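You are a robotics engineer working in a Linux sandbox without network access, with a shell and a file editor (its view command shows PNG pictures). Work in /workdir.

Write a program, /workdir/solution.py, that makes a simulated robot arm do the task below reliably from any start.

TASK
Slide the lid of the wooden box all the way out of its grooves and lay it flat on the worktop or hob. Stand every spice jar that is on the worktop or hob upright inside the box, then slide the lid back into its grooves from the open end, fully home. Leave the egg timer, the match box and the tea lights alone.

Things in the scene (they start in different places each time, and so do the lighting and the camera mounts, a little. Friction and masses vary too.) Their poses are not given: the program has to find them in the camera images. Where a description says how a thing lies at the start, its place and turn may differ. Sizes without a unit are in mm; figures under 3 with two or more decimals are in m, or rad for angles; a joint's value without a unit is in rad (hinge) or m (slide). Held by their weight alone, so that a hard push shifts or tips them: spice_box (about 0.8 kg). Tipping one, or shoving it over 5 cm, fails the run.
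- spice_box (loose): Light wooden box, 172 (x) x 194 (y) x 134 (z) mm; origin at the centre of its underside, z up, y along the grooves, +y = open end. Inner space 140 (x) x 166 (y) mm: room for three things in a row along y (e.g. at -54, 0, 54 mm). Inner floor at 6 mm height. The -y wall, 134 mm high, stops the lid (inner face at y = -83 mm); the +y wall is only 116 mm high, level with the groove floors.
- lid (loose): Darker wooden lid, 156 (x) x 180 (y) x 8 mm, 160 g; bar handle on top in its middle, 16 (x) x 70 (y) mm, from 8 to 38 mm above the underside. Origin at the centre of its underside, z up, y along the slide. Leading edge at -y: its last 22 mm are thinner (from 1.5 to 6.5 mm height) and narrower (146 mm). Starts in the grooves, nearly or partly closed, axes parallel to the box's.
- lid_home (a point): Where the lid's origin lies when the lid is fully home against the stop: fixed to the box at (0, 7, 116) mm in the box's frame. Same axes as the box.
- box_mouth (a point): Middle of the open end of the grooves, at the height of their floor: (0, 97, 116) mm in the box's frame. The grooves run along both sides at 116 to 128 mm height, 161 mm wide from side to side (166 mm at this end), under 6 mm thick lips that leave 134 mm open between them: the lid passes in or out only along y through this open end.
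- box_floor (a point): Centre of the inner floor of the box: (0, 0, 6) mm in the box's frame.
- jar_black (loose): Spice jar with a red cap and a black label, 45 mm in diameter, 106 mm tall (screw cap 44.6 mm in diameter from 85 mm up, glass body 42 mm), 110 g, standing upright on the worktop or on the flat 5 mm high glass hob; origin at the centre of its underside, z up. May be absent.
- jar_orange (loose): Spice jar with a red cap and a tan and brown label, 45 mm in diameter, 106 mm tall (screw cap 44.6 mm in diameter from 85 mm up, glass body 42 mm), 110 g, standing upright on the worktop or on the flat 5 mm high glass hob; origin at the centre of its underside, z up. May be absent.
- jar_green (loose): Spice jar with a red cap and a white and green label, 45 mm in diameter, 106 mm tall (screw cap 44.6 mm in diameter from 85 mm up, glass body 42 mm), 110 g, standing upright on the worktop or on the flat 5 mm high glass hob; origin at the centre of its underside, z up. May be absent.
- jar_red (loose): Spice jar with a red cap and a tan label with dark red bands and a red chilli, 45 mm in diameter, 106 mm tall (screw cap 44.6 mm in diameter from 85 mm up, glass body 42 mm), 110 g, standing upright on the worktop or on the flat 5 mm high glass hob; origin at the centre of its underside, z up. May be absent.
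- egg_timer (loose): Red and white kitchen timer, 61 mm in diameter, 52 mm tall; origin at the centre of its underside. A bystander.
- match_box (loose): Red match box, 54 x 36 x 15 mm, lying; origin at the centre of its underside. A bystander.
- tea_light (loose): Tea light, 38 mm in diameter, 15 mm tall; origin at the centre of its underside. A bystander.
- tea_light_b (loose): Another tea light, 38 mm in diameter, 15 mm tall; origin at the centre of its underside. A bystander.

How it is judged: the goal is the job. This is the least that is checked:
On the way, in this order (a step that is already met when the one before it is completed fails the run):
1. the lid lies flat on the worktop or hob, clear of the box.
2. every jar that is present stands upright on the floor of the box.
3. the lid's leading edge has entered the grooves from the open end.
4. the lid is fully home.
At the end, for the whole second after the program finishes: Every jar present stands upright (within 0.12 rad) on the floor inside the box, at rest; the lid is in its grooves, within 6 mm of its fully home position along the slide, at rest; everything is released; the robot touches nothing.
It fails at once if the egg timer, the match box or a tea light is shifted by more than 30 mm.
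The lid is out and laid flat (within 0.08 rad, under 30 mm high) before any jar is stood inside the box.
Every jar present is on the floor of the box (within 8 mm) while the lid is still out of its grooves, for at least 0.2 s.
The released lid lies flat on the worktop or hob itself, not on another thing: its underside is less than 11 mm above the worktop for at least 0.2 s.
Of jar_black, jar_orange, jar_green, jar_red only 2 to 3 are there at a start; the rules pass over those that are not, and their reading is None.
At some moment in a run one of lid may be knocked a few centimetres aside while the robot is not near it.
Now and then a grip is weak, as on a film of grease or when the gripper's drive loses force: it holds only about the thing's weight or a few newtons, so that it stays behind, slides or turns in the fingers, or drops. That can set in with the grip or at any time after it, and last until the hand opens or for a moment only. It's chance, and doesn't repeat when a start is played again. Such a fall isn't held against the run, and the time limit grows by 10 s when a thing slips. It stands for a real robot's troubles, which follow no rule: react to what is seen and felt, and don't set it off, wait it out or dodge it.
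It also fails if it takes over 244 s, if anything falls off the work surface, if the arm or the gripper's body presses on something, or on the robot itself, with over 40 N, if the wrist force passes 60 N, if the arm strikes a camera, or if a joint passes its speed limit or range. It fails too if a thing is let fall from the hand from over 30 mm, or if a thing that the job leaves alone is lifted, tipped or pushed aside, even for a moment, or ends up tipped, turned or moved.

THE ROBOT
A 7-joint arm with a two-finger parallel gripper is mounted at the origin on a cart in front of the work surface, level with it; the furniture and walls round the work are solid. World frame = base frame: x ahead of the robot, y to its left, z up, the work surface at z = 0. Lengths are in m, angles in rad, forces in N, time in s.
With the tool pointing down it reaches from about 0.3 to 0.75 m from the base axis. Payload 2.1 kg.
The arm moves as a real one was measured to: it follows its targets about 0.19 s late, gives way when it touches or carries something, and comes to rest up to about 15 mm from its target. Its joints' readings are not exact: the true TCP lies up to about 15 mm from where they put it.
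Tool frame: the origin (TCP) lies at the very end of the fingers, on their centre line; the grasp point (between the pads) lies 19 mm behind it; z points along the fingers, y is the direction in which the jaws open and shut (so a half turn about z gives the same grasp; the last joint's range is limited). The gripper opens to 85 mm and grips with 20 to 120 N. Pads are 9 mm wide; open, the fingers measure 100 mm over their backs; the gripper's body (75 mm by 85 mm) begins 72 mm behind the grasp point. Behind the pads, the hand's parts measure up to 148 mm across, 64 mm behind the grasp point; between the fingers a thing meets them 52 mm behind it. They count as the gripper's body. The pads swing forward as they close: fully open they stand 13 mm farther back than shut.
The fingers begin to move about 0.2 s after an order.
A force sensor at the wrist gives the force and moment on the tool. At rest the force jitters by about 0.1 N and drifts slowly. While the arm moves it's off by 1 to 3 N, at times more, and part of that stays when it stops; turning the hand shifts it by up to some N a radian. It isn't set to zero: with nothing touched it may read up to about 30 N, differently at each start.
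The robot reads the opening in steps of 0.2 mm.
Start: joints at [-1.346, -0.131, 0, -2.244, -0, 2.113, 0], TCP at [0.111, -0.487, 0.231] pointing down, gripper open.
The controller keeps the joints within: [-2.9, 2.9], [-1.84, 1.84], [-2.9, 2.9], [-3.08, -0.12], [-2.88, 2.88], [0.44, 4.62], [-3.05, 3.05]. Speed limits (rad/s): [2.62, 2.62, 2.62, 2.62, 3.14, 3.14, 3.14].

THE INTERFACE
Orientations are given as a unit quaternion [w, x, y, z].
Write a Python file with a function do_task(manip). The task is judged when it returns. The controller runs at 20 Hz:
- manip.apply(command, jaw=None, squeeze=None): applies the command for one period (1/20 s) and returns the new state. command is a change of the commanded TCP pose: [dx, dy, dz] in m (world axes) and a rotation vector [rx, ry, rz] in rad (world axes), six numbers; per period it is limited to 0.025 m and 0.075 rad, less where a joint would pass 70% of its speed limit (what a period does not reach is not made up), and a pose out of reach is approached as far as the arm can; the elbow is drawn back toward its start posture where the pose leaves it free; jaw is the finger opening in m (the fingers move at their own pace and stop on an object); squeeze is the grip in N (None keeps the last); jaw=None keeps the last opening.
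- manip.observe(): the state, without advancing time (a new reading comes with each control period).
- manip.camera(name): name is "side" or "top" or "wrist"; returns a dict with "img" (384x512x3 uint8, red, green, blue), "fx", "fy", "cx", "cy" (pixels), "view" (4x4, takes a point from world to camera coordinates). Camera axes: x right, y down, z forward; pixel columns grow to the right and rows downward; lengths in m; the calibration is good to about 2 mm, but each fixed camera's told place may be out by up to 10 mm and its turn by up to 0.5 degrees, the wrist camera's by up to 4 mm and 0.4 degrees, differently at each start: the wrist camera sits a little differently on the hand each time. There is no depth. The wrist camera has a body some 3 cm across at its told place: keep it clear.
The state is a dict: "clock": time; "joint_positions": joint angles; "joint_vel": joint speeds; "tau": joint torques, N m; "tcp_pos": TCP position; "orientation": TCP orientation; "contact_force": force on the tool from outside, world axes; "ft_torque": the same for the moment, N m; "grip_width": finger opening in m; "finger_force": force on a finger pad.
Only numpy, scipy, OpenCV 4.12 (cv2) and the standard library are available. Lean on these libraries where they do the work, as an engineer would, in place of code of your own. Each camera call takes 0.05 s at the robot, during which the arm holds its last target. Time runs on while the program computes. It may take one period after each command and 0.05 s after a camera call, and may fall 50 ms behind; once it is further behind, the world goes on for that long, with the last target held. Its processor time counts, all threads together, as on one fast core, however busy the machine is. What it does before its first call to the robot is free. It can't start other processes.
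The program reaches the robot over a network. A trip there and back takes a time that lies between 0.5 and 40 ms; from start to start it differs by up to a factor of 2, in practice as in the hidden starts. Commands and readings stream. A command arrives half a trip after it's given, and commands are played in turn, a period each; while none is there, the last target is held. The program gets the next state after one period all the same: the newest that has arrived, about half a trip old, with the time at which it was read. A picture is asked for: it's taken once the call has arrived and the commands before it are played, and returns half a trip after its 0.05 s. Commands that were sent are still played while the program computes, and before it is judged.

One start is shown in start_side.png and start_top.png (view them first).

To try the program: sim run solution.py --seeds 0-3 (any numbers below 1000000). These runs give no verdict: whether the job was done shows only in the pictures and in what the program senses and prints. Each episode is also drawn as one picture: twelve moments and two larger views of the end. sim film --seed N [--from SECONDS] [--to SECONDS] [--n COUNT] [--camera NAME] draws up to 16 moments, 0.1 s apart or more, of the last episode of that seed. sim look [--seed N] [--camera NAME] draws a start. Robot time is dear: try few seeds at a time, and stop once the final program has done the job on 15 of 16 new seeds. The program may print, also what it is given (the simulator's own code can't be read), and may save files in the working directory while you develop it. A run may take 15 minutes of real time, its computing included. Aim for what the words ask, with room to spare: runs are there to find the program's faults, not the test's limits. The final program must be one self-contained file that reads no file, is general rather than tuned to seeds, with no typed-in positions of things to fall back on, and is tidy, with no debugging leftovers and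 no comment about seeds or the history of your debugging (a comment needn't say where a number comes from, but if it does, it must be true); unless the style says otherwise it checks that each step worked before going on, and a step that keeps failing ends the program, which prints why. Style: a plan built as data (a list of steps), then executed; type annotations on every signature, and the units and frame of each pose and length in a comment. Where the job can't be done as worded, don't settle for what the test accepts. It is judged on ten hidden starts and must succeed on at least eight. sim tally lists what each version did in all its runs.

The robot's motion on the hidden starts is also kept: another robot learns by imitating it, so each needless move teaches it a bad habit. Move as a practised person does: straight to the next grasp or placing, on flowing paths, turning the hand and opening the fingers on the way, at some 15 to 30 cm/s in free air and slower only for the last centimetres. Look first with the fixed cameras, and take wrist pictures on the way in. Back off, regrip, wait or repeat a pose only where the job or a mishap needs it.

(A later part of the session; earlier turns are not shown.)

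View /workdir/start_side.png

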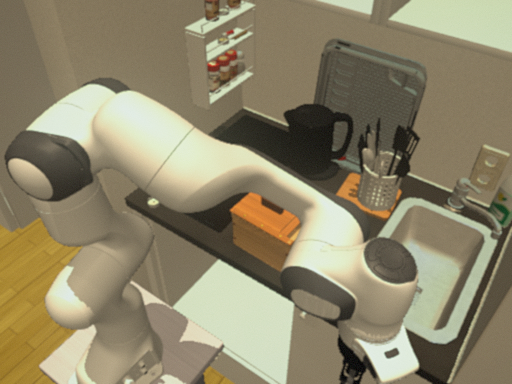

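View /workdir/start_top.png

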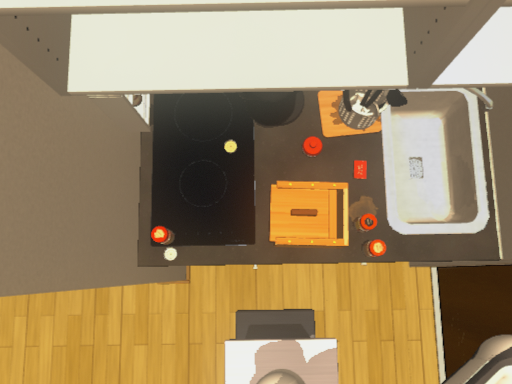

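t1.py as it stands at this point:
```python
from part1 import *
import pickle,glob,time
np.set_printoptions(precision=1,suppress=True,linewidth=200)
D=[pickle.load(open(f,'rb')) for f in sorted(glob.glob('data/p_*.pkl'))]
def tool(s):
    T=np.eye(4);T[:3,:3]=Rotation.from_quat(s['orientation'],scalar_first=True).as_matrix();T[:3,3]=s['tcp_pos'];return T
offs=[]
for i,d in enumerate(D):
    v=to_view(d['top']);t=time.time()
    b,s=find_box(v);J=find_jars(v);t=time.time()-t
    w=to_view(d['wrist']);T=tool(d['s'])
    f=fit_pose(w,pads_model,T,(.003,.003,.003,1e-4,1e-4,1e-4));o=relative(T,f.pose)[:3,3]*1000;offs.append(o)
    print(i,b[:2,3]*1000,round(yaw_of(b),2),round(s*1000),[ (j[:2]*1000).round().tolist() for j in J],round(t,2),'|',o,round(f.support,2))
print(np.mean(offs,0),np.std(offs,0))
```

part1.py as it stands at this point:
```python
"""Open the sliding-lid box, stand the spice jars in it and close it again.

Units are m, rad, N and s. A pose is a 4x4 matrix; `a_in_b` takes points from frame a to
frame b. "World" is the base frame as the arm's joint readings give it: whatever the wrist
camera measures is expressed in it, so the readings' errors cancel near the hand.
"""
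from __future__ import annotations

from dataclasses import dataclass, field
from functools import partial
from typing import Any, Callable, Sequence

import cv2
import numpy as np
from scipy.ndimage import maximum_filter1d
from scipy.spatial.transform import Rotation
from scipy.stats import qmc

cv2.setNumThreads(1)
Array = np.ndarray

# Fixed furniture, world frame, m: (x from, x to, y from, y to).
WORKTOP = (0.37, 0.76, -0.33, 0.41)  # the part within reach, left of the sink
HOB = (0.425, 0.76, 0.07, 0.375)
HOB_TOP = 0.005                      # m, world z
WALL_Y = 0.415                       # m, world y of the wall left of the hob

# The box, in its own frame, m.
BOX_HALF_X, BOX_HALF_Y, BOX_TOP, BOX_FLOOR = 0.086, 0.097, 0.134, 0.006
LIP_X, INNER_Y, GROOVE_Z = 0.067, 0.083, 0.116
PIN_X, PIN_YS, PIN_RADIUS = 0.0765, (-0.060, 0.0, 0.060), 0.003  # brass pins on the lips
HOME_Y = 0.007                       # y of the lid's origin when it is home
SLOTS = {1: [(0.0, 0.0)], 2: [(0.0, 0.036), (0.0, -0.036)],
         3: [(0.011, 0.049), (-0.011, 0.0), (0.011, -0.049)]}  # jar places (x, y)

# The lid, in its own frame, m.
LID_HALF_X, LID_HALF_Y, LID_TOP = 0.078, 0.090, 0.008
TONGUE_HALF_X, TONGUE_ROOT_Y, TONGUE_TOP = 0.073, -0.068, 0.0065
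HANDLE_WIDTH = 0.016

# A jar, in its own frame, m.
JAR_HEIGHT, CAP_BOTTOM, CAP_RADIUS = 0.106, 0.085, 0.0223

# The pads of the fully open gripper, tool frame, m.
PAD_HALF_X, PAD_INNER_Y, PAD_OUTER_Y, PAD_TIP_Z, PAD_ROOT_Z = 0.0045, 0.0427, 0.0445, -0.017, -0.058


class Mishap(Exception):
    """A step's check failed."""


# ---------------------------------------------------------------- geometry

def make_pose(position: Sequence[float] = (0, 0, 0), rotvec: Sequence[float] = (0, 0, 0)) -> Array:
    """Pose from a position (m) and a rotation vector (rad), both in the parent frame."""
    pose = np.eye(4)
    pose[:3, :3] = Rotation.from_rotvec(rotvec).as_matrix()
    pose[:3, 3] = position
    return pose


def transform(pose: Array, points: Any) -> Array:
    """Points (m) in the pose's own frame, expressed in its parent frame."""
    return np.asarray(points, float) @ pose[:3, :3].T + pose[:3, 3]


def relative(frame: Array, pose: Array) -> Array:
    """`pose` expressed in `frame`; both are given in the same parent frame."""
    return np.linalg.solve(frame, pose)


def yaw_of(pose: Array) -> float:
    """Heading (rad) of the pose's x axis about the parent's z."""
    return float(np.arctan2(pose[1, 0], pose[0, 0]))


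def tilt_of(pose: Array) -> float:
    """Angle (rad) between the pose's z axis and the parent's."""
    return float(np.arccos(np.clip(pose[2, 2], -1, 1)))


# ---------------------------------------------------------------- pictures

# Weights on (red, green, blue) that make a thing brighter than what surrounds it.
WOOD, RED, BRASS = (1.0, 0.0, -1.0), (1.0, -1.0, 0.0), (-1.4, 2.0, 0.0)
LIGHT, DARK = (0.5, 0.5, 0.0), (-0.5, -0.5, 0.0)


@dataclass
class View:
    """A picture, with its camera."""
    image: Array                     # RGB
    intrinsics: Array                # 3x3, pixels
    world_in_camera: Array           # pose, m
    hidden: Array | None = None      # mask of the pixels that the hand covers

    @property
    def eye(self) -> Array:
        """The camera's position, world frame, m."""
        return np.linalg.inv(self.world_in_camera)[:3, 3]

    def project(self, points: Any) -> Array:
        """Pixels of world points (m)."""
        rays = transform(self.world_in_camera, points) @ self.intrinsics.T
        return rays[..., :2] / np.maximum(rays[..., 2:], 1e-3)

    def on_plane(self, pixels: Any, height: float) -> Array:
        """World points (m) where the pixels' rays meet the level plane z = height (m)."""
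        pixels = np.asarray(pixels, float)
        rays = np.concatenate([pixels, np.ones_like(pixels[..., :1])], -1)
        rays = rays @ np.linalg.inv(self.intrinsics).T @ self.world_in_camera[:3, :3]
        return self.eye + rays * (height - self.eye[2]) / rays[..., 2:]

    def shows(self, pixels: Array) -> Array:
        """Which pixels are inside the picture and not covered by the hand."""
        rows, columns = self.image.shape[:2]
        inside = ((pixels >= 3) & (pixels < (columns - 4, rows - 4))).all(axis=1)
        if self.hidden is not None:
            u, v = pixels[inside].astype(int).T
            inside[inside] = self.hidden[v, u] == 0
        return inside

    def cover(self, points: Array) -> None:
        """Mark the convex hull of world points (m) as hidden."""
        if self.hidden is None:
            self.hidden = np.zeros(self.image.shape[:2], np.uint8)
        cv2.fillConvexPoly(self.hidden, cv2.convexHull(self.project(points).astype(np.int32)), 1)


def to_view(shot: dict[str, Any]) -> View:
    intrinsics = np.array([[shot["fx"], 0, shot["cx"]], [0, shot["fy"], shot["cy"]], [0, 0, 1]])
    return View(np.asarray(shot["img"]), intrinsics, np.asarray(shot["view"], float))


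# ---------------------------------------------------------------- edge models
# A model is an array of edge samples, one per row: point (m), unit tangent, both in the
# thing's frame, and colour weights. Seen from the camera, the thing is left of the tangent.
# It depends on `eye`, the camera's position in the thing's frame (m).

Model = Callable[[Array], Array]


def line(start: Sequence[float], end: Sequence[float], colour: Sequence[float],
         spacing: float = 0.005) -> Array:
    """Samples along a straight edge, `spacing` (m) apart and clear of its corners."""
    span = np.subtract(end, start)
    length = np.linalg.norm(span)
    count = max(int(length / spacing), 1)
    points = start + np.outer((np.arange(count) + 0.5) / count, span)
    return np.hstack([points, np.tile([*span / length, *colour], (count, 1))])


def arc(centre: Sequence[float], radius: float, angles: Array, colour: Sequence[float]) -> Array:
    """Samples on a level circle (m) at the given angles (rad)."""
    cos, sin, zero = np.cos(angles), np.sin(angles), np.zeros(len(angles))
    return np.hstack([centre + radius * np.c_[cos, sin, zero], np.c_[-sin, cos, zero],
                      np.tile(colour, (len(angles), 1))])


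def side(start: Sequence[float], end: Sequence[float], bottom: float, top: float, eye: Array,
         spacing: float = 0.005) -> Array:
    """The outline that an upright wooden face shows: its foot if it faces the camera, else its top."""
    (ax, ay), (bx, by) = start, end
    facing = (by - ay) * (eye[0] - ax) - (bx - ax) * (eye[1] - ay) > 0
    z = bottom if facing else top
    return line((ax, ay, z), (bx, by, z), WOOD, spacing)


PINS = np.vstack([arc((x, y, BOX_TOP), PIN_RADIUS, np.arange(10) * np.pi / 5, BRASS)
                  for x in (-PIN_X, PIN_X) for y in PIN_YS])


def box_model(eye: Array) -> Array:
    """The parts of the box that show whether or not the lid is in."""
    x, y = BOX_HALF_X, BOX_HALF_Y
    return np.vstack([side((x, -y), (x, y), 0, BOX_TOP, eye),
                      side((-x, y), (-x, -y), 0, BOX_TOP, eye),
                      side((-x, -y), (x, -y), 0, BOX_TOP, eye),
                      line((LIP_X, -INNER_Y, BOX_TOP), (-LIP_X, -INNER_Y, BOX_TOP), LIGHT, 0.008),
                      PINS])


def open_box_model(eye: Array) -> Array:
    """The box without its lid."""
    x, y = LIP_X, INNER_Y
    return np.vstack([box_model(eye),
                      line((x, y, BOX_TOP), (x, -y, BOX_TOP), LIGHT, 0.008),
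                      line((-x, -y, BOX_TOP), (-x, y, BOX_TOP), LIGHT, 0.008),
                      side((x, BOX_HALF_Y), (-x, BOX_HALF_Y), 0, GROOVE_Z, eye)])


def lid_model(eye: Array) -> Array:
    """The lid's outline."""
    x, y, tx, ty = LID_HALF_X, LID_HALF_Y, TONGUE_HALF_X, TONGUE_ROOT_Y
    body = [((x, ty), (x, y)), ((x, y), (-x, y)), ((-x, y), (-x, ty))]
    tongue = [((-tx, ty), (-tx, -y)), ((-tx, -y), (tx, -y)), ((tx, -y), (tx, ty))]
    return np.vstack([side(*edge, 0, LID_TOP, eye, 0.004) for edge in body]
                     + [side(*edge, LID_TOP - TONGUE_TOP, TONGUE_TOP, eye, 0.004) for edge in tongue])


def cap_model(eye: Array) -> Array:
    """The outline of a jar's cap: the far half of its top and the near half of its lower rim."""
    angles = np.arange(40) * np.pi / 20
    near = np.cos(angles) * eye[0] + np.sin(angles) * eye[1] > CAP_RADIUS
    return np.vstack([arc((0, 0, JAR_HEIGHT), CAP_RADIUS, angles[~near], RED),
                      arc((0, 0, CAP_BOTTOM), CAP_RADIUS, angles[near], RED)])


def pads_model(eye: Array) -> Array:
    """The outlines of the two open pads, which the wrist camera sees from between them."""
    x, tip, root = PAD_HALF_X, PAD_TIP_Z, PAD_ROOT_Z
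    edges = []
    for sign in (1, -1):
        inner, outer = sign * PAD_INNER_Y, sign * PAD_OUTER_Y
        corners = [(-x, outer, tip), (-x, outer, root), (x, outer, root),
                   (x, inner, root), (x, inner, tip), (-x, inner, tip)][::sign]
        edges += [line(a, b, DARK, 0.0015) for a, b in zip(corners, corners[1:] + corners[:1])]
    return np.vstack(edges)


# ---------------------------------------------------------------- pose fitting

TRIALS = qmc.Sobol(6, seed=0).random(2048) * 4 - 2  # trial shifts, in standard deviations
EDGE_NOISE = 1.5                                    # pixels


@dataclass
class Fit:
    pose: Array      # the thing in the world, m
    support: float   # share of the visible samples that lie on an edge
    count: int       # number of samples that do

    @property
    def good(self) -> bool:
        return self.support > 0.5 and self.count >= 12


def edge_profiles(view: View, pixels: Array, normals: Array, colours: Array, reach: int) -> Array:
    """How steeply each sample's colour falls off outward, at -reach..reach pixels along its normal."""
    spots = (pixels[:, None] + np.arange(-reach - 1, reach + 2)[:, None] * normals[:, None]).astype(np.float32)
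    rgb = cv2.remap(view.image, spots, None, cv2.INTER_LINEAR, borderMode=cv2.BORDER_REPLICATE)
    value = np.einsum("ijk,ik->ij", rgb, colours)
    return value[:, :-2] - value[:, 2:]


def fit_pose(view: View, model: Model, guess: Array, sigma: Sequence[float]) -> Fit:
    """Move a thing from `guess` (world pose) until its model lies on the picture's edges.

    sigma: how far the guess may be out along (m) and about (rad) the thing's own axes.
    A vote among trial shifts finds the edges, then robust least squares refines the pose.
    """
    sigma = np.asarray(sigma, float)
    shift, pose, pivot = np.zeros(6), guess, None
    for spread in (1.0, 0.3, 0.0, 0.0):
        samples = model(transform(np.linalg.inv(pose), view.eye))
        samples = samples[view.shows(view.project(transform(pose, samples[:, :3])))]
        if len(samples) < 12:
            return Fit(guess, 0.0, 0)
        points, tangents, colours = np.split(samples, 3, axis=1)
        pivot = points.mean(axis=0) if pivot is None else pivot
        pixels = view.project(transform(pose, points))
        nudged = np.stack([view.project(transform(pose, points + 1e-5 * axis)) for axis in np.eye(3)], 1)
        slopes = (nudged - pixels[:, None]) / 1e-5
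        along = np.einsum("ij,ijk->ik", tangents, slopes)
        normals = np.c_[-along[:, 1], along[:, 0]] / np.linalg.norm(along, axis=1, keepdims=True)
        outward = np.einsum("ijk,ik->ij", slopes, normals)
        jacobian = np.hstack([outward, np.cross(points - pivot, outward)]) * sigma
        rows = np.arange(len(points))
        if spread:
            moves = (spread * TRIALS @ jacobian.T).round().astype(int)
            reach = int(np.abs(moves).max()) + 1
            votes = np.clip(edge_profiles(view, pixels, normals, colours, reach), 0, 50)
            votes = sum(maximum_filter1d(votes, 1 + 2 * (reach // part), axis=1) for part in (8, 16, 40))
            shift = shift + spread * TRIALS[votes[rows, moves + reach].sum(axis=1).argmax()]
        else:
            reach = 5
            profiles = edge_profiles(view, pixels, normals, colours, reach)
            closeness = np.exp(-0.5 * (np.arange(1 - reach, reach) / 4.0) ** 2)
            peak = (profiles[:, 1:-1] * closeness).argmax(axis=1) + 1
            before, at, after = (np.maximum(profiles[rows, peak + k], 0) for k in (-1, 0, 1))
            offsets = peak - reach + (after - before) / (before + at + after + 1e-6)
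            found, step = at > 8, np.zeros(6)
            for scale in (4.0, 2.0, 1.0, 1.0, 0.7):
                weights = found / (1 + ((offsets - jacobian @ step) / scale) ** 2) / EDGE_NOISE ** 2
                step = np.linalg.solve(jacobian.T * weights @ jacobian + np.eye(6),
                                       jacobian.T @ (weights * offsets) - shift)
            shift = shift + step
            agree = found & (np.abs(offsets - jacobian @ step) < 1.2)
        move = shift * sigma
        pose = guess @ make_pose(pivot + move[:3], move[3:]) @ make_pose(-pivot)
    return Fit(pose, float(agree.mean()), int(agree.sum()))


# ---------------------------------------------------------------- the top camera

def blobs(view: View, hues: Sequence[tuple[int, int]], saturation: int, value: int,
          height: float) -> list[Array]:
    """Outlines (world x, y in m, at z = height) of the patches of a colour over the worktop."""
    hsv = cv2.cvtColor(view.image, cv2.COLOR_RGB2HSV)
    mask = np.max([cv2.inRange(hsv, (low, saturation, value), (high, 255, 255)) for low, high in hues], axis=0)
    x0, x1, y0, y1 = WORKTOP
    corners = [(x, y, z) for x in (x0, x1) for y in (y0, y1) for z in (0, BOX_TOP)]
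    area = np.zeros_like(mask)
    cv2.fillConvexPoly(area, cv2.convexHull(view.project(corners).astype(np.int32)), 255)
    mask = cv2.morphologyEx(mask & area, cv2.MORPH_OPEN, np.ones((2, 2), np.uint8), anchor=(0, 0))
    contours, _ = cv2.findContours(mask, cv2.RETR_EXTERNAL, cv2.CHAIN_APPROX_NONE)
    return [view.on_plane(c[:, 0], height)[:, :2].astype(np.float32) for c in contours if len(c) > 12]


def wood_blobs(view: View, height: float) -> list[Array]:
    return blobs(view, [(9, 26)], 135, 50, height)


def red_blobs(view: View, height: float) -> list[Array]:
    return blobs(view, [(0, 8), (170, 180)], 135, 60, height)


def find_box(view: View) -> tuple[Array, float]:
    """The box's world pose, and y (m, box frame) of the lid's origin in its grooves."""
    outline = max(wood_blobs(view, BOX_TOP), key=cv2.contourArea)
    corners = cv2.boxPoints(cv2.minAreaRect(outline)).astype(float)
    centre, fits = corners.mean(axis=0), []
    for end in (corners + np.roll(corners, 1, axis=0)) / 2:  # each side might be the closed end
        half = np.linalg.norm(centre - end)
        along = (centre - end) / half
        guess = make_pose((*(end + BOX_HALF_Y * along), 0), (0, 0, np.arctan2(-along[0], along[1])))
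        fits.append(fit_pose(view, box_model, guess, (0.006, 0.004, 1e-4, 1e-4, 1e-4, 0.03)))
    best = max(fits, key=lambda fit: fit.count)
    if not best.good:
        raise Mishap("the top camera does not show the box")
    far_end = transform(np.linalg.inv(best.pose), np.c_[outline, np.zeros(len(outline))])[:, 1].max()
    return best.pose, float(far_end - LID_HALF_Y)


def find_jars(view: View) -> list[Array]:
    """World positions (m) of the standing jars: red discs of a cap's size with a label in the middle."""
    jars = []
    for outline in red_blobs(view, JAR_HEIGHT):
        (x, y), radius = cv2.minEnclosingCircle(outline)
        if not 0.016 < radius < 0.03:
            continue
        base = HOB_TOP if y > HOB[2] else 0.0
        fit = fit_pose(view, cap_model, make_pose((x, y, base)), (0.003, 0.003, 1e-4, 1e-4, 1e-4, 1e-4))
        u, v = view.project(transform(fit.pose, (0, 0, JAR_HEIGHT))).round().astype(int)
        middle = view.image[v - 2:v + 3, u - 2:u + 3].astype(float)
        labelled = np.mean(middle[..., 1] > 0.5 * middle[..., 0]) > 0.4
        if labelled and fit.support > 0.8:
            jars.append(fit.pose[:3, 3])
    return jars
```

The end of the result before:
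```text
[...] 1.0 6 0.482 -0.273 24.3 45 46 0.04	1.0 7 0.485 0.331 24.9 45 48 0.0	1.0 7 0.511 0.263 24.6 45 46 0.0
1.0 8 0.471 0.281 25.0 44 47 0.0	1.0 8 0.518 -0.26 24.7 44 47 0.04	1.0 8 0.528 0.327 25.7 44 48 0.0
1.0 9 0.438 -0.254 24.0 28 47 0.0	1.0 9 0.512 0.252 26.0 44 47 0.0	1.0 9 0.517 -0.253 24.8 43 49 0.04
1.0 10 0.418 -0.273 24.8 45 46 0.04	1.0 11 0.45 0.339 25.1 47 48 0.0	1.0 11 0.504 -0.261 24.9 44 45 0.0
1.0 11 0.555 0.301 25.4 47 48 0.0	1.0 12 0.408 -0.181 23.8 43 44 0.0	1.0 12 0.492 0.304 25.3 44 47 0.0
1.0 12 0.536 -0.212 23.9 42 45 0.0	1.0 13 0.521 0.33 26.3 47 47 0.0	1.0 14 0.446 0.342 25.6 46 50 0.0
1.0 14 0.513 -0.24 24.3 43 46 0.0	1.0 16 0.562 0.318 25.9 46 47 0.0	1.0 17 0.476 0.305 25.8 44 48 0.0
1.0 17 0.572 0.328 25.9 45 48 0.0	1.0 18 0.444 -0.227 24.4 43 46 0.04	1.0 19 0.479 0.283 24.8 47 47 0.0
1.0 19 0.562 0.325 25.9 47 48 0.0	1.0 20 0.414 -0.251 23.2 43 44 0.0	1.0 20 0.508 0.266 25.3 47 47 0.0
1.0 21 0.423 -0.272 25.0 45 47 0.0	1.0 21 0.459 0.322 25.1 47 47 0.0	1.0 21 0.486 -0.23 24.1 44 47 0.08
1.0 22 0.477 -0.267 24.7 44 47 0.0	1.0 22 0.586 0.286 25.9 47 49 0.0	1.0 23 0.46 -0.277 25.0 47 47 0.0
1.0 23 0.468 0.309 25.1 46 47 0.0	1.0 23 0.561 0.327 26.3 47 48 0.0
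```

```bash
cd /workdir; python3 - <<'E'
s=open('part1.py').read()
a=s.index('def blobs(');b=s.index('def find_box')
s=s[:a]+'''def wood_mask(image: Array) -> Array:
    hsv = cv2.cvtColor(image, cv2.COLOR_RGB2HSV)
    return cv2.morphologyEx(cv2.inRange(hsv, (9, 135, 50), (26, 255, 255)), cv2.MORPH_OPEN, np.ones((3, 3)))


def red_mask(image: Array) -> Array:
    hsv = cv2.cvtColor(image, cv2.COLOR_RGB2HSV)
    return cv2.inRange(hsv, (0, 125, 60), (9, 255, 255)) | cv2.inRange(hsv, (170, 125, 60), (180, 255, 255))


def blobs(view: View, mask: Array, height: float) -> list[Array]:
    """Outlines (world x, y in m, at z = height) of the mask's patches over the worktop."""
    x0, x1, y0, y1 = WORKTOP
    corners = [(x, y, z) for x in (x0, x1) for y in (y0, y1) for z in (0, BOX_TOP)]
    area = np.zeros_like(mask)
    cv2.fillConvexPoly(area, cv2.convexHull(view.project(corners).astype(np.int32)), 255)
    contours, _ = cv2.findContours(mask & area, cv2.RETR_EXTERNAL, cv2.CHAIN_APPROX_NONE)
    return [view.on_plane(c[:, 0], height)[:, :2].astype(np.float32) for c in contours if len(c) > 12]


'''+s[b:]
s=s.replace("wood_blobs(view, BOX_TOP)","blobs(view, wood_mask(view.image), BOX_TOP)")
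a=s.index('    jars = []\n')
s=s[:a]+'''    jars, red = [], red_mask(view.image)
    for outline in blobs(view, red, JAR_HEIGHT):
        (x, y), radius = cv2.minEnclosingCircle(outline)
        if not 0.018 < radius < 0.031:
            continue
        guess = make_pose((x, y, HOB_TOP if y > HOB[2] else 0.0))
        fit = fit_pose(view, cap_model, guess, (0.003, 0.003, 1e-4, 1e-4, 1e-4, 1e-4))
        u, v = view.project(transform(fit.pose, (0, 0, JAR_HEIGHT))).round().astype(int)
        if fit.support > 0.78 and np.mean(red[v - 2:v + 3, u - 2:u + 3] > 0) < 0.35:
            jars.append(fit.pose[:3, 3])
    return jars


def find_clutter(view: View) -> Array:
    """World x, y (m) of points on the low things that lie on the hob or are red."""
    x0, x1, y0, y1 = HOB
    hob = np.zeros(view.image.shape[:2], np.uint8)
    corners = [(x, y, HOB_TOP) for x in (x0 - 0.04, x1) for y in (y0, y1)]
    cv2.fillConvexPoly(hob, cv2.convexHull(view.project(corners).astype(np.int32)), 255)
    bright = view.image[..., 1] > np.median(view.image[..., 1][hob > 0]) + 70
    mask = cv2.morphologyEx(hob * bright, cv2.MORPH_OPEN, np.ones((3, 3))) & ~cv2.dilate(wood_mask(view.image), np.ones((5, 5)))
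    return np.vstack(blobs(view, mask | red_mask(view.image), 0.015))
'''
s=s.replace("-0.017, -0.058","-0.0175, -0.0585")
open('part1.py','w').write(s)
E
python3 t1.py | cut -c1-110
cat > part2.py <<'E'


# ---------------------------------------------------------------- the arm

PERIOD = 0.05                        # s
FAST, SLOW = 0.27, 0.03              # m/s in free air, and where a touch is due
TURN_RATE = 1.3                      # rad/s
DOWN = make_pose(rotvec=(np.pi, 0, 0))


def hand_pose(position: Sequence[float], yaw: float) -> Array:
    """The hand pointing down: TCP position (m) and heading of its x axis (rad) in the parent frame."""
    return make_pose(position, (0, 0, yaw)) @ DOWN


def to_coordinates(pose: Array) -> Array:
    """A hand pose as world x, y, z (m), tilt about x and y, and yaw (rad) within the last joint's turn."""
    upright = pose @ DOWN
    axis = np.cross((0, 0, 1), upright[:3, 2])
    tilt = axis / np.sinc(tilt_of(upright) / np.pi)
    bearing = np.arctan2(pose[1, 3], pose[0, 3])
    yaw = yaw_of(make_pose(rotvec=-tilt) @ upright)
    return np.array([*pose[:3, 3], *tilt[:2], bearing + (yaw - bearing + np.pi) % (2 * np.pi) - np.pi])


def from_coordinates(coordinates: Array) -> Array:
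    return make_pose(coordinates[:3], (*coordinates[3:5], 0)) @ hand_pose((0, 0, 0), coordinates[5])


@dataclass
class Stroke:
    """A straight move with smooth ends. Strokes that overlap in time add up to a flowing path."""
    change: Array    # of the hand's coordinates, m and rad
    start: float     # s
    cruise: float    # s that it would take at full speed throughout
    ramp: float      # s

    @property
    def end(self) -> float:
        return self.start + self.cruise + self.ramp

    def left(self, time: float) -> Array:
        """The change that is still to come at that time."""
        u = np.maximum(np.array([time - self.start, time - self.start - self.cruise]) / self.ramp, 0)
        area = np.where(u < 1, u ** 3 - u ** 4 / 2, u - 0.5) * self.ramp
        return self.change * (1 - (area[0] - area[1]) / self.cruise)


class Arm:
    """Plays strokes, and steers out the lag-free part of the error that joint friction leaves."""

    def __init__(self, manip: Any) -> None:
        self.manip = manip
        self.state = manip.observe()
        self.clock = self.state["clock"]
        self.time = 0.0                          # s along the strokes
        self.strokes: list[Stroke] = []
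        self.goal = to_coordinates(self.pose)    # where the strokes end
        self.expected = self.goal.copy()         # where a frictionless arm would be by now
        self.command = self.goal.copy()
        self.trim = np.zeros(6)
        self.jaw, self.squeeze = 0.085, 40.0     # m, N
        self.forces = [np.array(self.state["contact_force"])]
        self.force_zero = self.forces[0]
        self.watch: Callable[[], None] | None = None  # a check made in every period

    @property
    def pose(self) -> Array:
        """The hand in the world, m."""
        turn = Rotation.from_quat(self.state["orientation"], scalar_first=True)
        return make_pose(self.state["tcp_pos"], turn.as_rotvec())

    @property
    def to_go(self) -> Array:
        """The change of coordinates (m, rad) that the strokes have yet to make."""
        return sum((stroke.left(self.time) for stroke in self.strokes), np.zeros(6))

    @property
    def time_left(self) -> float:
        return max((stroke.end - self.time for stroke in self.strokes), default=0.0)

    @property
    def force(self) -> Array:
        """Force on the hand since `zero_force`, world axes, N."""
        return np.mean(self.forces[-2:], axis=0) - self.force_zero

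    def zero_force(self) -> None:
        self.force_zero = np.mean(self.forces[-4:], axis=0)

    def move(self, pose: Array, speed: float = FAST, at_least: float = 0.0) -> None:
        """Add a stroke from the present goal to a world pose; speed in m/s, least duration in s."""
        change = to_coordinates(pose) - self.goal
        cruise = max(np.linalg.norm(change[:3]) / speed, np.linalg.norm(change[3:]) / TURN_RATE)
        ramp = float(np.clip(np.sqrt(cruise * speed / 0.8), 0.15, 0.1 + speed))
        self.strokes.append(Stroke(change, self.time, max(cruise, ramp, at_least - ramp), ramp))
        self.goal = self.goal + change

    def shift(self, offset: Sequence[float], speed: float = FAST) -> None:
        """Add a stroke by a world offset, m."""
        self.move(make_pose(offset) @ from_coordinates(self.goal), speed)

    def halt(self) -> None:
        """Drop the strokes and stay where the hand is."""
        self.strokes.clear()
        self.goal = to_coordinates(self.pose)
        self.expected = self.goal.copy()

    def tick(self) -> None:
        """Run one control period."""
        clock = self.manip.observe()["clock"]
        elapsed = float(np.clip(clock - self.clock, PERIOD, 0.075))  # makes up part of a picture's pause
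        self.clock = clock
        self.time += elapsed
        self.strokes = [stroke for stroke in self.strokes if stroke.end > self.time]
        reference = self.goal - self.to_go
        error = self.expected - to_coordinates(self.pose)
        limit = np.array([0.018, 0.018, 0.018, 0.05, 0.05, 0.05])
        self.trim = np.clip(self.trim + 4.0 * PERIOD * error, -limit, limit)
        step = reference + self.trim + 0.6 * error - self.command
        step /= max(1.0, np.linalg.norm(step[:3]) / 0.02, np.linalg.norm(step[3:]) / 0.072)
        turn = from_coordinates(self.command + step)[:3, :3] @ from_coordinates(self.command)[:3, :3].T
        self.command = self.command + step
        self.state = self.manip.apply([*step[:3], *Rotation.from_matrix(turn).as_rotvec()],
                                      jaw=self.jaw, squeeze=self.squeeze)
        self.expected += (reference - self.expected) * (1 - np.exp(-elapsed / LAG))
        self.forces = self.forces[-7:] + [np.array(self.state["contact_force"])]
        if self.watch:
            self.watch()

    def run(self, until: Callable[[], bool] = lambda: False) -> bool:
        """Play the strokes until a condition holds (True) or they end (False)."""
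        while not until():
            if not self.strokes:
                return False
            self.tick()
        return True

    def wait(self, until: Callable[[], bool], timeout: float) -> bool:
        """Run until a condition holds, for at most `timeout` s."""
        for _ in range(round(timeout / PERIOD)):
            if until():
                return True
            self.tick()
        return until()

    def arrive(self, tolerance: float = 0.002, timeout: float = 0.6) -> None:
        """Finish the strokes and let the hand come within `tolerance` (m) of the goal."""
        self.run()
        self.wait(lambda: np.linalg.norm(self.goal[:3] - self.pose[:3, 3]) < tolerance, timeout)


LAG = np.array([0.15, 0.18, 0.15, 0.15, 0.15, 0.18])


# ---------------------------------------------------------------- the job

LID_GRIP = hand_pose((0, 0, LID_TOP + 0.007), np.pi / 2)  # the hand in the lid's frame, camera over the leading edge
JAR_GRIP_Z = 0.077                   # m, the TCP above the jar's underside
LID_JAW, JAR_JAW, RELEASE_JAW = 0.045, 0.068, 0.060  # finger openings, m
LID_SQUEEZE, JAR_SQUEEZE = 70.0, 45.0  # N
SLIDE_Z = GROOVE_Z + 0.002           # m, box frame: the lid's underside when it is midway in the grooves
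OUT_Y = BOX_HALF_Y + LID_HALF_Y + 0.012  # m, box frame: the lid's origin when it is just clear
CLEAR_Z = BOX_TOP + 0.022            # m, box frame: safe height for passing over the box and the jars


def gap_to_rectangle(points: Array, pose: Array, half: Sequence[float]) -> Array:
    """Distances (m) from world x, y points to a level rectangle with that pose and half sizes (m)."""
    local = (points[..., :2] - pose[:2, 3]) @ pose[:2, :2]
    return np.linalg.norm(np.maximum(np.abs(local) - half, 0), axis=-1)


def levelled(pose: Array) -> Array:
    return make_pose(pose[:3, 3], (0, 0, yaw_of(pose)))


class Job:
    """What is known of the scene (world poses, m), and the actions of the plan."""

    def __init__(self, manip: Any) -> None:
        self.manip = manip
        top = to_view(manip.camera("top"))
        wrist = to_view(manip.camera("wrist"))
        self.box_from_top, self.lid_y = find_box(top)
        self.box = self.box_from_top
        self.jars = find_jars(top)
        self.clutter = find_clutter(top)
        self.arm = Arm(manip)
        pads = fit_pose(wrist, pads_model, self.arm.pose, (0.003, 0.003, 0.003, 1e-4, 1e-4, 1e-4))
        self.hand_in_told_camera = wrist.world_in_camera @ self.arm.pose
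        self.hand_in_camera = wrist.world_in_camera @ pads.pose
        self.lid = self.box @ make_pose((0, self.lid_y, GROOVE_Z))
        self.lid_in_hand = np.linalg.inv(LID_GRIP)
        self.waiting = list(range(len(self.jars)))

    def look(self) -> tuple[View, Array]:
        view = to_view(self.manip.camera("wrist"))
        hand = relative(view.world_in_camera, self.hand_in_told_camera)
        view.world_in_camera = self.hand_in_camera @ np.linalg.inv(hand)
        half = self.arm.state["grip_width"] / 2
        for sign in (1, -1):
            view.cover(transform(hand, [(x * wide, sign * y, z) for x in (1, -1) for wide, y, z in (
                (0.007, half - 0.003, 0.0), (0.008, half + 0.012, 0.0), (0.016, half + 0.022, -0.04),
                (0.02, half - 0.003, -0.07), (0.022, 0.08, -0.075))]))
        view.hidden[345:] = 1
        return view, hand

    def from_top(self, position: Array) -> Array:
        return position + self.box[:3, 3] - self.box_from_top[:3, 3]

    def see_box(self, view: View, model: Model, sigma: Sequence[float]) -> bool:
        fit = fit_pose(view, model, self.box, sigma)
        DBG('box', view, model, fit, self.box)
        if fit.good:
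            top = transform(fit.pose, (0, 0, BOX_TOP))
            self.box = make_pose(top - (0, 0, BOX_TOP), (0, 0, yaw_of(fit.pose)))
        return fit.good

    def grip(self, width: float, squeeze: float, what: str) -> None:
        arm = self.arm
        arm.jaw, arm.squeeze = 0.0, squeeze
        arm.wait(lambda: arm.state["finger_force"] > 0.3 * squeeze and arm.state["grip_width"] < width + 0.002, 1.2)
        arm.tick()
        if abs(arm.state["grip_width"] - width) > 0.005:
            raise Mishap(f"the fingers did not close on {what}")

        def watch() -> None:
            if arm.state["grip_width"] < width - 0.006:
                raise Mishap(f"{what} slipped out of the fingers")
        arm.watch = watch

    def release(self, jaw: float) -> None:
        arm = self.arm
        arm.watch, arm.jaw = None, jaw
        width = arm.state["grip_width"]
        if not arm.wait(lambda: arm.state["grip_width"] > width + 0.004, 1.5):
            raise Mishap("the fingers did not open")

    def set_down(self, pose: Array) -> float:
        arm = self.arm
        arm.move(make_pose((0, 0, 0.012)) @ pose)
        arm.run(lambda: arm.time_left < 0.15)
        arm.shift((0, 0, -0.03), SLOW)
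        arm.wait(lambda: arm.pose[2, 3] < pose[2, 3] + 0.012, 0.5)
        arm.zero_force()
        if not arm.run(lambda: arm.force[2] > 2.5):
            raise Mishap("nothing underneath")
        arm.halt()
        DBG('touch', arm.pose[2, 3] - pose[2, 3])
        return arm.pose[2, 3] - pose[2, 3]

    def see_lid_in_hand(self, view: View, hand: Array) -> None:
        guess = hand @ self.lid_in_hand
        fit = fit_pose(view, lid_model, guess, (0.001, 0.006, 0.003, 0.03, 0.005, 0.02))
        DBG('lid_in_hand', view, lid_model, fit, guess, relative(self.box, fit.pose))
        if fit.good:
            self.lid_in_hand = relative(hand, fit.pose)

    def grasp_lid_in_box(self) -> None:
        arm = self.arm
        arm.jaw = LID_JAW
        arm.move(make_pose((0, 0, 0.085)) @ self.lid @ LID_GRIP)
        sigma = (0.012, 0.012, 0.008, 0.015, 0.015, 0.02)
        for left in (0.7, 0.3):
            arm.run(lambda: arm.time_left < left)
            view, _ = self.look()
            if self.see_box(view, box_model, sigma):
                sigma = (0.003, 0.003, 0.003, 0.015, 0.015, 0.01)
            guess = self.box @ make_pose((0, self.lid_y, GROOVE_Z))
            fit = fit_pose(view, lid_model, guess, (0.002, 0.01, 0.0005, 0.01, 0.01, 0.01))
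            DBG('lid', view, lid_model, fit, guess)
            self.lid = self.box @ make_pose((0, relative(self.box, fit.pose)[1, 3], GROOVE_Z))
            if left > 0.5:
                arm.move(make_pose((0, 0, 0.085)) @ self.lid @ LID_GRIP, at_least=0.6)
        arm.move(self.lid @ LID_GRIP, 0.15)
        arm.arrive()
        self.grip(HANDLE_WIDTH, LID_SQUEEZE, "the lid's handle")
        self.lid_in_hand = relative(arm.pose, self.lid)

    def comply(self) -> None:
        force = self.arm.force @ self.box[:3, :3]
        force[1] = 0
        excess = force - np.clip(force, -1.5, 1.5)
        self.arm.goal[:3] += self.box[:3, :3] @ np.clip(excess, -5, 5) * 0.002 * PERIOD

    def hand_for_lid(self, y: float, z: float = SLIDE_Z) -> Array:
        return self.box @ make_pose((0, y, z)) @ np.linalg.inv(self.lid_in_hand)

    def slide_lid_out(self) -> None:
        arm = self.arm
        arm.zero_force()
        arm.force_zero[2] -= 1.6
        arm.shift((0, 0, 0.002), SLOW)
        arm.move(self.hand_for_lid(OUT_Y), 0.13)
        while arm.strokes:
            arm.tick()
            self.comply()
        arm.arrive(0.005)
        view, hand = self.look()
        self.see_lid_in_hand(view, hand)

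    def lay_lid_down(self) -> None:
        arm = self.arm
        here = arm.pose @ self.lid_in_hand
        offset = self.box[:3, 3] - self.box_from_top[:3, 3]
        jars = np.array([self.from_top(j) for j in self.jars])
        box_rim = transform(self.box, [(x, BOX_HALF_Y, 0) for x in np.linspace(-BOX_HALF_X, BOX_HALF_X, 9)])
        things = np.vstack([jars[:, :2], box_rim[:, :2], self.clutter + offset[:2]])
        wanted = np.r_[np.full(len(jars), 0.055), np.full(9, 0.025), np.full(len(self.clutter), 0.035)]
        best = None
        spots = np.stack(np.meshgrid(np.arange(0.48, 0.62, 0.01), np.arange(0.105, 0.25, 0.005)), -1).reshape(-1, 2) + offset[:2]
        for yaw in yaw_of(here) * np.array([1.0, 0.5, 0.0]):
            gaps = gap_to_rectangle(things[None] - spots[:, None], make_pose(rotvec=(0, 0, yaw)), (LID_HALF_X, LID_HALF_Y))
            cost = 10 * np.maximum(wanted - gaps, 0).max(axis=1) + np.linalg.norm(spots - here[:2, 3], axis=1) + 0.1 * abs(yaw - yaw_of(here))
            if best is None or cost.min() < best[0]:
                best = (cost.min(), spots[cost.argmin()], yaw)
        self.lid = make_pose((*best[1], offset[2] + HOB_TOP), (0, 0, best[2]))
        DBG('park', best)
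        target = self.lid @ np.linalg.inv(self.lid_in_hand)
        above = target.copy()
        above[2, 3] = arm.goal[2]
        arm.move(above, 0.2)
        arm.run(lambda: np.linalg.norm(arm.to_go[:2]) < 0.02)
        self.set_down(target)
        self.lid = levelled(arm.pose @ self.lid_in_hand)
        self.release(JAR_JAW)

    def jar_yaw(self, index: int) -> float:
        jar = self.from_top(self.jars[index])
        others = [self.from_top(self.jars[i]) for i in self.waiting if i != index]
        preferred = yaw_of(self.box) + np.pi / 2

        def cost(yaw: float) -> float:
            hand = hand_pose(jar, yaw)
            fingers = transform(hand, [(x, y, 0) for x in (-0.01, 0.01) for y in (-0.052, -0.035, 0.035, 0.052)])
            bulk = transform(hand, [(0.04, 0.085, 0), (0.085, 0.04, 0), (0.02, 0.072, 0), (0.02, -0.072, 0), (-0.1, -0.03, 0)])
            gaps = [gap_to_rectangle(fingers, self.box, (BOX_HALF_X, BOX_HALF_Y)).min(),
                    WALL_Y + self.box[1, 3] - self.box_from_top[1, 3] - bulk[:, 1].max() - 0.005]
            gaps += [np.linalg.norm(fingers[:, :2] - other[:2], axis=1).min() - CAP_RADIUS for other in others]
            return abs(yaw - preferred) + 100 * max(0.02 - min(gaps), 0)
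        return min(preferred + np.linspace(-1.8, 1.0, 29), key=cost)

    def travel(self, hover: Array, clear: float) -> None:
        """Rise, and cross to a hover pose as soon as the TCP is about to pass height `clear`."""
        arm = self.arm
        arm.shift((0, 0, hover[2, 3] - arm.goal[2]))
        arm.run(lambda: arm.goal[2] - arm.to_go[2] > clear - 0.015)
        arm.move(hover)

    def grasp_jar(self, index: int) -> None:
        arm = self.arm
        jar, yaw = make_pose(self.from_top(self.jars[index])), self.jar_yaw(index)
        grip = hand_pose((0, 0, JAR_GRIP_Z), yaw)
        self.travel(make_pose((0, 0, 0.10)) @ jar @ grip, self.box[2, 3] + BOX_TOP)
        arm.jaw = JAR_JAW
        arm.run(lambda: np.linalg.norm(arm.to_go[:2]) < 0.02)
        view, _ = self.look()
        fit = fit_pose(view, cap_model, jar, (0.008, 0.008, 0.003, 1e-4, 1e-4, 1e-4))
        DBG('jar', view, cap_model, fit, jar)
        jar = make_pose(fit.pose[:3, 3])
        arm.move(jar @ grip, 0.16)
        arm.run(lambda: arm.to_go[2] > -0.045)
        view, _ = self.look()
        fit = fit_pose(view, cap_model, jar, (0.003, 0.003, 0.002, 1e-4, 1e-4, 1e-4))
        DBG('jar', view, cap_model, fit, jar)
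        jar = make_pose(fit.pose[:3, 3])
        arm.move(jar @ grip)
        arm.arrive()
        self.grip(2 * CAP_RADIUS, JAR_SQUEEZE, "the jar")
        self.jar_in_hand = relative(arm.pose, jar)

    def stow_jar(self, index: int, slot: tuple[float, float]) -> None:
        arm = self.arm
        self.waiting.remove(index)
        def target(z: float) -> Array:
            return self.box @ hand_pose((*slot, z + JAR_GRIP_Z), np.pi / 2)
        self.travel(target(CLEAR_Z), self.box[2, 3] + BOX_TOP + JAR_GRIP_Z)
        arm.run(lambda: arm.time_left < 0.4)
        view, hand = self.look()
        guess = hand @ self.jar_in_hand
        fit = fit_pose(view, cap_model, guess, (0.002, 0.003, 0.004, 1e-4, 1e-4, 1e-4))
        DBG('jar_in_hand', view, cap_model, fit, guess)
        view.cover(transform(guess, [(x, y, z) for x in (-0.024, 0.024) for y in (-0.024, 0.024) for z in (0, JAR_HEIGHT)]))
        self.see_box(view, open_box_model, (0.005, 0.008, 0.003, 0.015, 0.015, 0.02))
        arm.move(target(CLEAR_Z))
        arm.run(lambda: np.linalg.norm(arm.to_go[:2]) < 0.006)
        self.set_down(target(BOX_FLOOR))
        self.release(RELEASE_JAW)

    def grasp_laid_lid(self) -> None:
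        arm = self.arm
        self.travel(make_pose((0, 0, 0.15)) @ self.lid @ LID_GRIP, self.box[2, 3] + BOX_TOP)
        arm.jaw = LID_JAW
        for left, sigma in ((0.03, (0.025, 0.025, 0.002, 0.01, 0.01, 0.12)), (0.0, (0.003, 0.003, 0.002, 0.015, 0.015, 0.02))):
            arm.run(lambda: np.linalg.norm(arm.to_go[:2]) < left if left else arm.to_go[2] > -0.06)
            view, _ = self.look()
            fit = fit_pose(view, lid_model, self.lid, sigma)
            DBG('lid', view, lid_model, fit, self.lid)
            self.lid = levelled(fit.pose)
            arm.move(self.lid @ LID_GRIP, 0.2)
        arm.arrive()
        self.grip(HANDLE_WIDTH, LID_SQUEEZE, "the lid's handle")
        self.lid_in_hand = relative(arm.pose, self.lid)

    def offer_lid(self) -> None:
        arm = self.arm
        arm.shift((0, 0, self.hand_for_lid(OUT_Y)[2, 3] - arm.goal[2]), 0.2)
        arm.run(lambda: arm.to_go[2] < 0.08)
        view, hand = self.look()
        self.see_lid_in_hand(view, hand)
        arm.move(self.hand_for_lid(OUT_Y), 0.15)
        arm.arrive(0.001)
        view, hand = self.look()
        self.see_lid_in_hand(view, hand)
        arm.move(self.hand_for_lid(OUT_Y))

    def slide_lid_home(self) -> None:
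        arm = self.arm
        arm.zero_force()
        for y, speed in ((OUT_Y - 0.045, 0.04), (HOME_Y + 0.012, 0.12), (HOME_Y - 0.01, 0.025)):
            arm.shift(self.box[:3, 1] * (y - relative(self.box, from_coordinates(arm.goal) @ self.lid_in_hand)[1, 3]), speed)
            while arm.time_left > 0.15:
                arm.tick()
                self.comply()
                if arm.force @ self.box[:3, 1] > 3.5:
                    arm.halt()
                    DBG('stop', relative(self.box, arm.pose @ self.lid_in_hand)[:3, 3])
                    self.release(LID_JAW)
                    return
        self.release(LID_JAW)

    def withdraw(self) -> None:
        self.arm.shift((0, 0, 0.09))
        self.arm.arrive(0.01)
        view, _ = self.look()
        self.see_box(view, box_model, (0.005, 0.008, 0.003, 0.015, 0.015, 0.02))


def DBG(*a): pass


def do_task(manip: Any) -> None:
    job = Job(manip)
    order = sorted(range(len(job.jars)), key=lambda i: -job.jars[i][1])
    plan = [job.grasp_lid_in_box, job.slide_lid_out, job.lay_lid_down]
    for i, slot in zip(order, SLOTS[len(order)]):
        plan += [partial(job.grasp_jar, i), partial(job.stow_jar, i, slot)]
    plan += [job.grasp_laid_lid, job.offer_lid, job.slide_lid_home, job.withdraw]
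    for step in plan:
        DBG('step', getattr(step, 'func', step).__name__, job)
        step()
E
cat > dev.py <<'E'
import sys, pickle, time, traceback, types, numpy as np
S=types.ModuleType('sol'); sys.modules['sol']=S
exec(compile(open('/workdir/part1.py').read()+open('/workdir/part2.py').read(),'sol','exec'),S.__dict__)
np.set_printoptions(precision=1,suppress=True,linewidth=200)
def p6(T): return np.r_[T[:3,3],S.Rotation.from_matrix(T[:3,:3]).as_rotvec()]*1000
class M:
    def __init__(s,m): s.m=m; s.log=[]; s.pics=[]; s.job=None
    def observe(s): return s.m.observe()
    def camera(s,n):
        c=s.m.camera(n); s.pics.append((n,len(s.log),c)); return c
    def apply(s,c,jaw=None,squeeze=None):
        st=s.m.apply(c,jaw=jaw,squeeze=squeeze); a=s.job.arm if s.job else None
        s.log.append((st,c,jaw,a and (a.goal-a.to_go),a and a.command.copy(),a and a.force_zero.copy())); return st
def do_task(manip):
    m=M(manip); fits=[]; marks=[]
    def DBG(k,*a):
        t=round(manip.observe()['clock'],2)
        if k=='step': m.job=a[1]; marks.append((len(m.log),a[0])); print(t,'==',a[0])
        elif isinstance(a[0],S.View):
            v,model,fit,g=a[:4]; fits.append((k,t,v.image,v.intrinsics,v.world_in_camera,None if v.hidden is None else v.hidden.copy(),model.__name__,fit.pose,g))
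            print(t,'  ',k,p6(fit.pose),'d',p6(S.relative(g,fit.pose)),round(fit.support,2),fit.count,*[p6(x) for x in a[4:]])
        else: print(t,'  ',k,*[np.round(x*1000,1) if isinstance(x,(float,np.ndarray)) else x for x in a])
    S.DBG=DBG
    try: S.do_task(m)
    except Exception as e: print(traceback.format_exc()[-600:])
    name=f"r_{time.time_ns()%10**12//10**5}"
    print('END',manip.observe()['clock'],name)
    pickle.dump((m.log,m.pics,fits,marks),open(f"/workdir/data/{name}.pkl","wb"))
E
sim run dev.py --seeds 0-1
```

```text
0 [ 495.7 -116.4] -0.2 57 [[470.0, -270.0], [471.0, 302.0], [588.0, 302.0]] 0.12 | [ 2.4 -2.2 -0.1] 0.94
1 [532.5 -71.6] 0.11 33 [[471.0, -261.0], [496.0, 288.0], [570.0, -259.0]] 0.11 | [ 1.9  1.8 -0. ] 0.95
2 [ 506.4 -105.7] -0.17 49 [[422.0, -281.0], [597.0, 339.0]] 0.11 | [ 3.4 -1.4  1. ] 0.95
3 [ 487.4 -126.6] -0.01 35 [[443.0, -284.0], [478.0, 331.0]] 0.13 | [ 0.1 -1.  -1. ] 0.95
4 [ 541.4 -115.5] -0.18 30 [[566.0, 296.0]] 0.11 | [-0.4 -1.   3.7] 0.95
5 [515.5 -84. ] -0.11 31 [[513.0, -269.0]] 0.1 | [-2.3 -1.8  2.3] 0.95
6 [ 505.4 -126.4] -0.07 44 [[480.0, -278.0]] 0.11 | [ 0.3 -2.1 -2.3] 0.94
7 [ 555.5 -103.1] -0.12 55 [[509.0, 262.0]] 0.09 | [ 0.4  0.1 -0.4] 0.94
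8 [ 509.2 -116.9] 0.05 57 [[469.0, 280.0], [516.0, -265.0], [526.0, 326.0]] 0.11 | [ 0.3 -2.5 -0.5] 0.95
9 [492.3 -77.5] 0.06 33 [[435.0, -262.0], [511.0, 251.0], [516.0, -258.0]] 0.12 | [ 1.4  0.6 -0.3] 0.95
10 [ 474.3 -110.3] -0.19 57 [[416.0, -278.0], [496.0, -265.0]] 0.12 | [ 3.5 -2.   1.7] 0.93
11 [ 516.1 -100.5] -0.15 20 [[447.0, 338.0], [503.0, -265.0], [553.0, 299.0]] 0.12 | [2.7 1.6 2.5] 0.95
12 [543.  -66.6] -0.15 24 [[406.0, -185.0], [490.0, 302.0], [535.0, -217.0]] 0.15 | [-0.9 -0.5 -1.7] 0.95
13 [ 583.5 -100.1] -0.12 59 [[481.0, -272.0], [518.0, 330.0], [555.0, -261.0]] 0.12 | [ 0.4 -2.9 -1.3] 0.95
14 [558.4 -68.7] 0.09 40 [[444.0, 340.0], [511.0, -244.0]] 0.11 | [ 2.1 -1.8  0. ] 0.95
15 [521.  -67.3] -0.18 21 [[501.0, 333.0]] 0.12 | [-0.2  2.8 -1.8] 0.95
16 [469.7 -91.2] -0.08 31 [[400.0, -274.0]] 0.15 | [-1.9 -0.1 -1.4] 0.92
17 [ 489.  -127.3] -0.08 15 [[408.0, -295.0], [475.0, 304.0], [571.0, 327.0]] 0.1 | [ 2.5 -0.2 -1.7] 0.93
18 [533.2 -66.8] -0.17 38 [[441.0, -232.0], [516.0, -260.0]] 0.1 | [ 2.7 -1.4 -2.1] 0.93
19 [549.8 -71.1] -0.18 47 [[476.0, 281.0], [560.0, 324.0]] 0.11 | [1.5 1.3 0.5] 0.93
20 [ 552.5 -102.3] -0.02 16 [[412.0, -255.0], [506.0, 264.0]] 0.11 | [ 0.2 -1.1 -1. ] 0.95
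21 [563.7 -82.6] -0.17 62 [[421.0, -277.0], [457.0, 320.0], [485.0, -235.0]] 0.11 | [-1.  -1.  -0.5] 0.95
22 [ 496.7 -114.1] 0.01 60 [[475.0, -273.0], [585.0, 285.0]] 0.1 | [ 1.7 -1.5  1.9] 0.95
23 [ 498.4 -111.6] -0.17 54 [[459.0, -281.0], [466.0, 308.0], [559.0, 327.0]] 0.12 | [ 1.2 -1.2 -2.8] 0.95
[ 0.9 -0.7 -0.2] [1.6 1.4 1.6]
seed 0: stopped at 26.01 s: the force at the wrist passed 60 N (26.01 s)
  peaks (forces smoothed over 0.04 s; joint_speed as a share of its limit): {'wrist_N': 81.11, 'joint_speed': 0.43}
  printed:
    0.11 == grasp_lid_in_box
    2.01    box [ 493.5 -127.5    4.8  -20.7  -13.1 -171.3] d [  0.  -11.3   4.8 -19.2 -15.1  30.1] 0.96 70
    2.01    lid [ 501.7  -66.5  120.7   -0.1   -0.6 -169.9] d [-0.3  1.6  0.  -0.  -0.6  1.3] 0.68 15
    2.46    box [ 498.2 -126.8    6.6  -12.7   -9.5 -167. ] d [  6.5  -1.1   1.9 -11.9 -10.5   4.2] 0.74 110
    2.46    lid [ 504.2  -73.   122.5   -0.2   -0.5 -166. ] d [-1.6 -4.9 -0.  -0.2 -0.6  0.9] 0.16 15
    4.36 == slide_lid_out
    5.76    lid_in_hand [ 528.3   76.2  123.1  -10.9    5.9 -166.3] d [  0.4   4.9  -1.3 -16.5  -0.4   0.3] 0.99 82 [ -2.6 203.6 116.6 -11.4   5.    0.6]
    5.76 == lay_lid_down
    5.76    park (np.float64(0.020465573486352927), array([0.5, 0.1]), np.float64(-0.1663629839796558))
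    6.56    touch -4.0
    6.81 == grasp_jar
    8.37    jar [472.7 297.3   8.6   0.   -0.    0. ] d [ 0.   3.6 -3.   0.  -0.   0. ] 1.0 40
    8.92    jar [472.9 299.4   8.2   0.   -0.    0. ] d [ 0.1  2.1 -0.4  0.  -0.   0. ] 1.0 40
    9.77 == stow_jar
    11.87    jar_in_hand [500.   15.4 158.   17.8   4.6   6. ] d [ 3.8 -0.2  1.3 -0.  -0.  -0. ] 0.96 24
    11.87    box [ 503.5 -125.4    7.1   -4.4    2.4 -164. ] d [ 6.4  0.6  0.6 -4.6  2.   2.9] 0.79 78
    12.97    touch -4.2
    13.22 == grasp_jar
    15.18    jar [588.5 296.7  10.3  -0.   -0.    0. ] d [-7.6  3.1 -1.9 -0.  -0.   0. ] 0.93 37
    15.72    jar [589.2 297.   10.2  -0.   -0.   -0. ] d [ 0.7  0.3 -0.  -0.  -0.  -0. ] 0.9 36
    17.12 == stow_jar
    19.43    jar_in_hand [521.  -38.3 161.7   7.6  -4.6  -4.1] d [ 0.7  1.9  1.1  0.  -0.  -0. ] 0.88 22
    19.43    box [ 501.5 -127.5    5.9  -12.    -2.1 -166.2] d [ -1.9  -3.   -1.2 -11.8  -3.   -2.2] 0.61 82
    20.48    touch -1.0
    20.73 == grasp_jar
    21.82    jar [ 472.6 -278.7    4.6   -0.    -0.    -0. ] d [-3.2  0.9 -1.3 -0.  -0.  -0. ] 1.0 40
    22.38    jar [ 470.3 -278.3    3.4    0.    -0.    -0. ] d [-2.4  0.5 -1.2  0.  -0.  -0. ] 1.0 40
    23.78 == stow_jar
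    24.88    jar_in_hand [ 469.  -261.1  167.6   -1.1   -0.4   -9.1] d [ 2.3  2.6  1.6 -0.  -0.  -0. ] 0.83 20
    24.88    box [ 490.8 -129.5    4.5   -1.2   -7.6 -165.6] d [-9.8 -5.4 -1.4 -0.5 -7.7  0.6] 0.9 18
seed 1: ran (31.3 s)
  peaks (forces smoothed over 0.04 s; joint_speed as a share of its limit): {'wrist_N': 42.41, 'joint_speed': 0.33}
  printed:
    0.11 == grasp_lid_in_box
    2.16    box [543.3 -93.3   4.8 -13.6  -7.8 141.5] d [  8.4 -22.8   4.8 -14.   -7.   29.3] 0.78 61
    2.16    lid [536.8 -58.5 120.7  -2.   -0.1 146. ] d [-0.7  0.3 -0.1 -2.   0.   4.5] 1.0 24
    2.62    box [546.1 -92.3   6.9  -5.2  -4.  140.9] d [ 3.8 -1.2  2.1 -5.5 -3.6 -0.7] 0.92 129
    2.62    lid [539.  -59.6 121.3 -30.1  -5.1 141.6] d [ -1.9  -0.5  -1.6 -30.4  -3.    0.7] 0.58 60
    4.52 == slide_lid_out
    6.07    lid_in_hand [514.4 105.5 122.1 -21.9   6.7 136.7] d [  0.8  -0.4  -2.6 -25.5  -0.6  -5.1] 0.93 79 [ -3.1 199.5 115.3 -21.4   8.2  -4.2]
    6.07 == lay_lid_down
    6.07    park (np.float64(0.014557338110675862), array([0.5, 0.1]), np.float64(0.13663828003929138))
    6.82    touch -4.8
    7.07 == grasp_jar
    8.42    jar [511.1 273.4   8.8   0.    0.   -0. ] d [ 2.2  5.  -3.   0.   0.  -0. ] 1.0 36
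    8.97    jar [510.9 274.4   7.8   0.   -0.    0. ] d [-0.2  1.  -1.   0.  -0.   0. ] 0.97 39
    10.43 == stow_jar
    12.28    jar_in_hand [528.6  73.4 173.5  11.8   0.4  11. ] d [ 1.3  4.2  1.9 -0.  -0.  -0. ] 1.0 25
    12.28    box [548.3 -91.7   6.9  -4.3  -1.6 163.6] d [ 2.8 -0.5  0.  -4.4 -1.3 22.7] 0.88 73
    13.78    touch 15.5
    14.03 == grasp_jar
    15.38    jar [ 583.8 -282.2    5.    -0.    -0.     0. ] d [-2.1 -3.2 -1.9 -0.  -0.   0. ] 0.97 39
    15.93    jar [ 581.2 -280.9    3.9    0.     0.     0. ] d [-2.6  1.3 -1.2  0.   0.   0. ] 0.9 36
    17.03 == stow_jar
    18.43    jar_in_hand [ 563.2 -174.7  148.4    5.5   39.3   11.7] d [ 0.7 -0.4  0.8 -0.   0.  -0. ] 0.92 24
    18.43    box [539.8 -96.9   3.7 -17.9  -8.7 161.2] d [ -9.1  -4.4  -3.2 -18.5  -7.2  -2.4] 0.82 76
    20.18    touch -1.5
    20.43 == grasp_jar
    21.69    jar [ 483.8 -282.4    3.8   -0.    -0.     0. ] d [ 6.5  1.2  0.1 -0.  -0.   0. ] 1.0 40
    22.19    jar [ 481.7 -282.     2.9    0.     0.    -0. ] d [-2.1  0.5 -0.9  0.   0.  -0. ] 1.0 40
    23.64 == stow_jar
    24.94    jar_in_hand [ 510.4 -212.8  150.5    2.4   16.7    1.8] d [-0.2  3.2  0.9 -0.   0.  -0. ] 0.96 24
    24.94    box [537.2 -95.2   2.7 -12.8  -4.4 165.7] d [ -1.4  -0.3  -1.  -13.1  -3.3   4.4] 0.81 48
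    26.04    touch 1.6
    26.29 == grasp_laid_lid
    27.75    lid [514.9 115.7   6.8 -15.6  -3.1 143. ] d [  8.7  -9.7  -0.2 -15.8  -2.    3.2] 0.94 99
    28.4    lid [516.2 118.9   8.9  -9.3  -6.2 146.2] d [ 1.7  3.   2.1 -9.7 -5.6  3.2] 0.94 104
    29.45 == offer_lid
    29.85    lid_in_hand [521.  120.9  10.1  -6.4  -6.9 145.2] d [ 3.5  4.9 -2.2 -8.5 -2.9  5.2] 0.96 82 [ 20.1 214.    7.5  -6.9  -6.3 -20.5]
    Traceback (most recent call last):
      File "/workdir/dev.py", line 24, in do_task
        try: S.do_task(m)
             ~~~~~~~~~^^^
      File "sol", line 806, in do_task
      File "sol", line 767, in offer_lid
      File "sol", line 504, in arrive
      File "sol", line 491, in run
      File "sol", line 484, in tick
      File "sol", line 584, in watch
    sol.Mishap: the lid's handle slipped out of the fingers
    
    END 30.0 r_2231484
seed 0 drawn, picture: /workdir/pics/film_28_0.png
seed 1 drawn, picture: /workdir/pics/film_28_1.png
2 run
```

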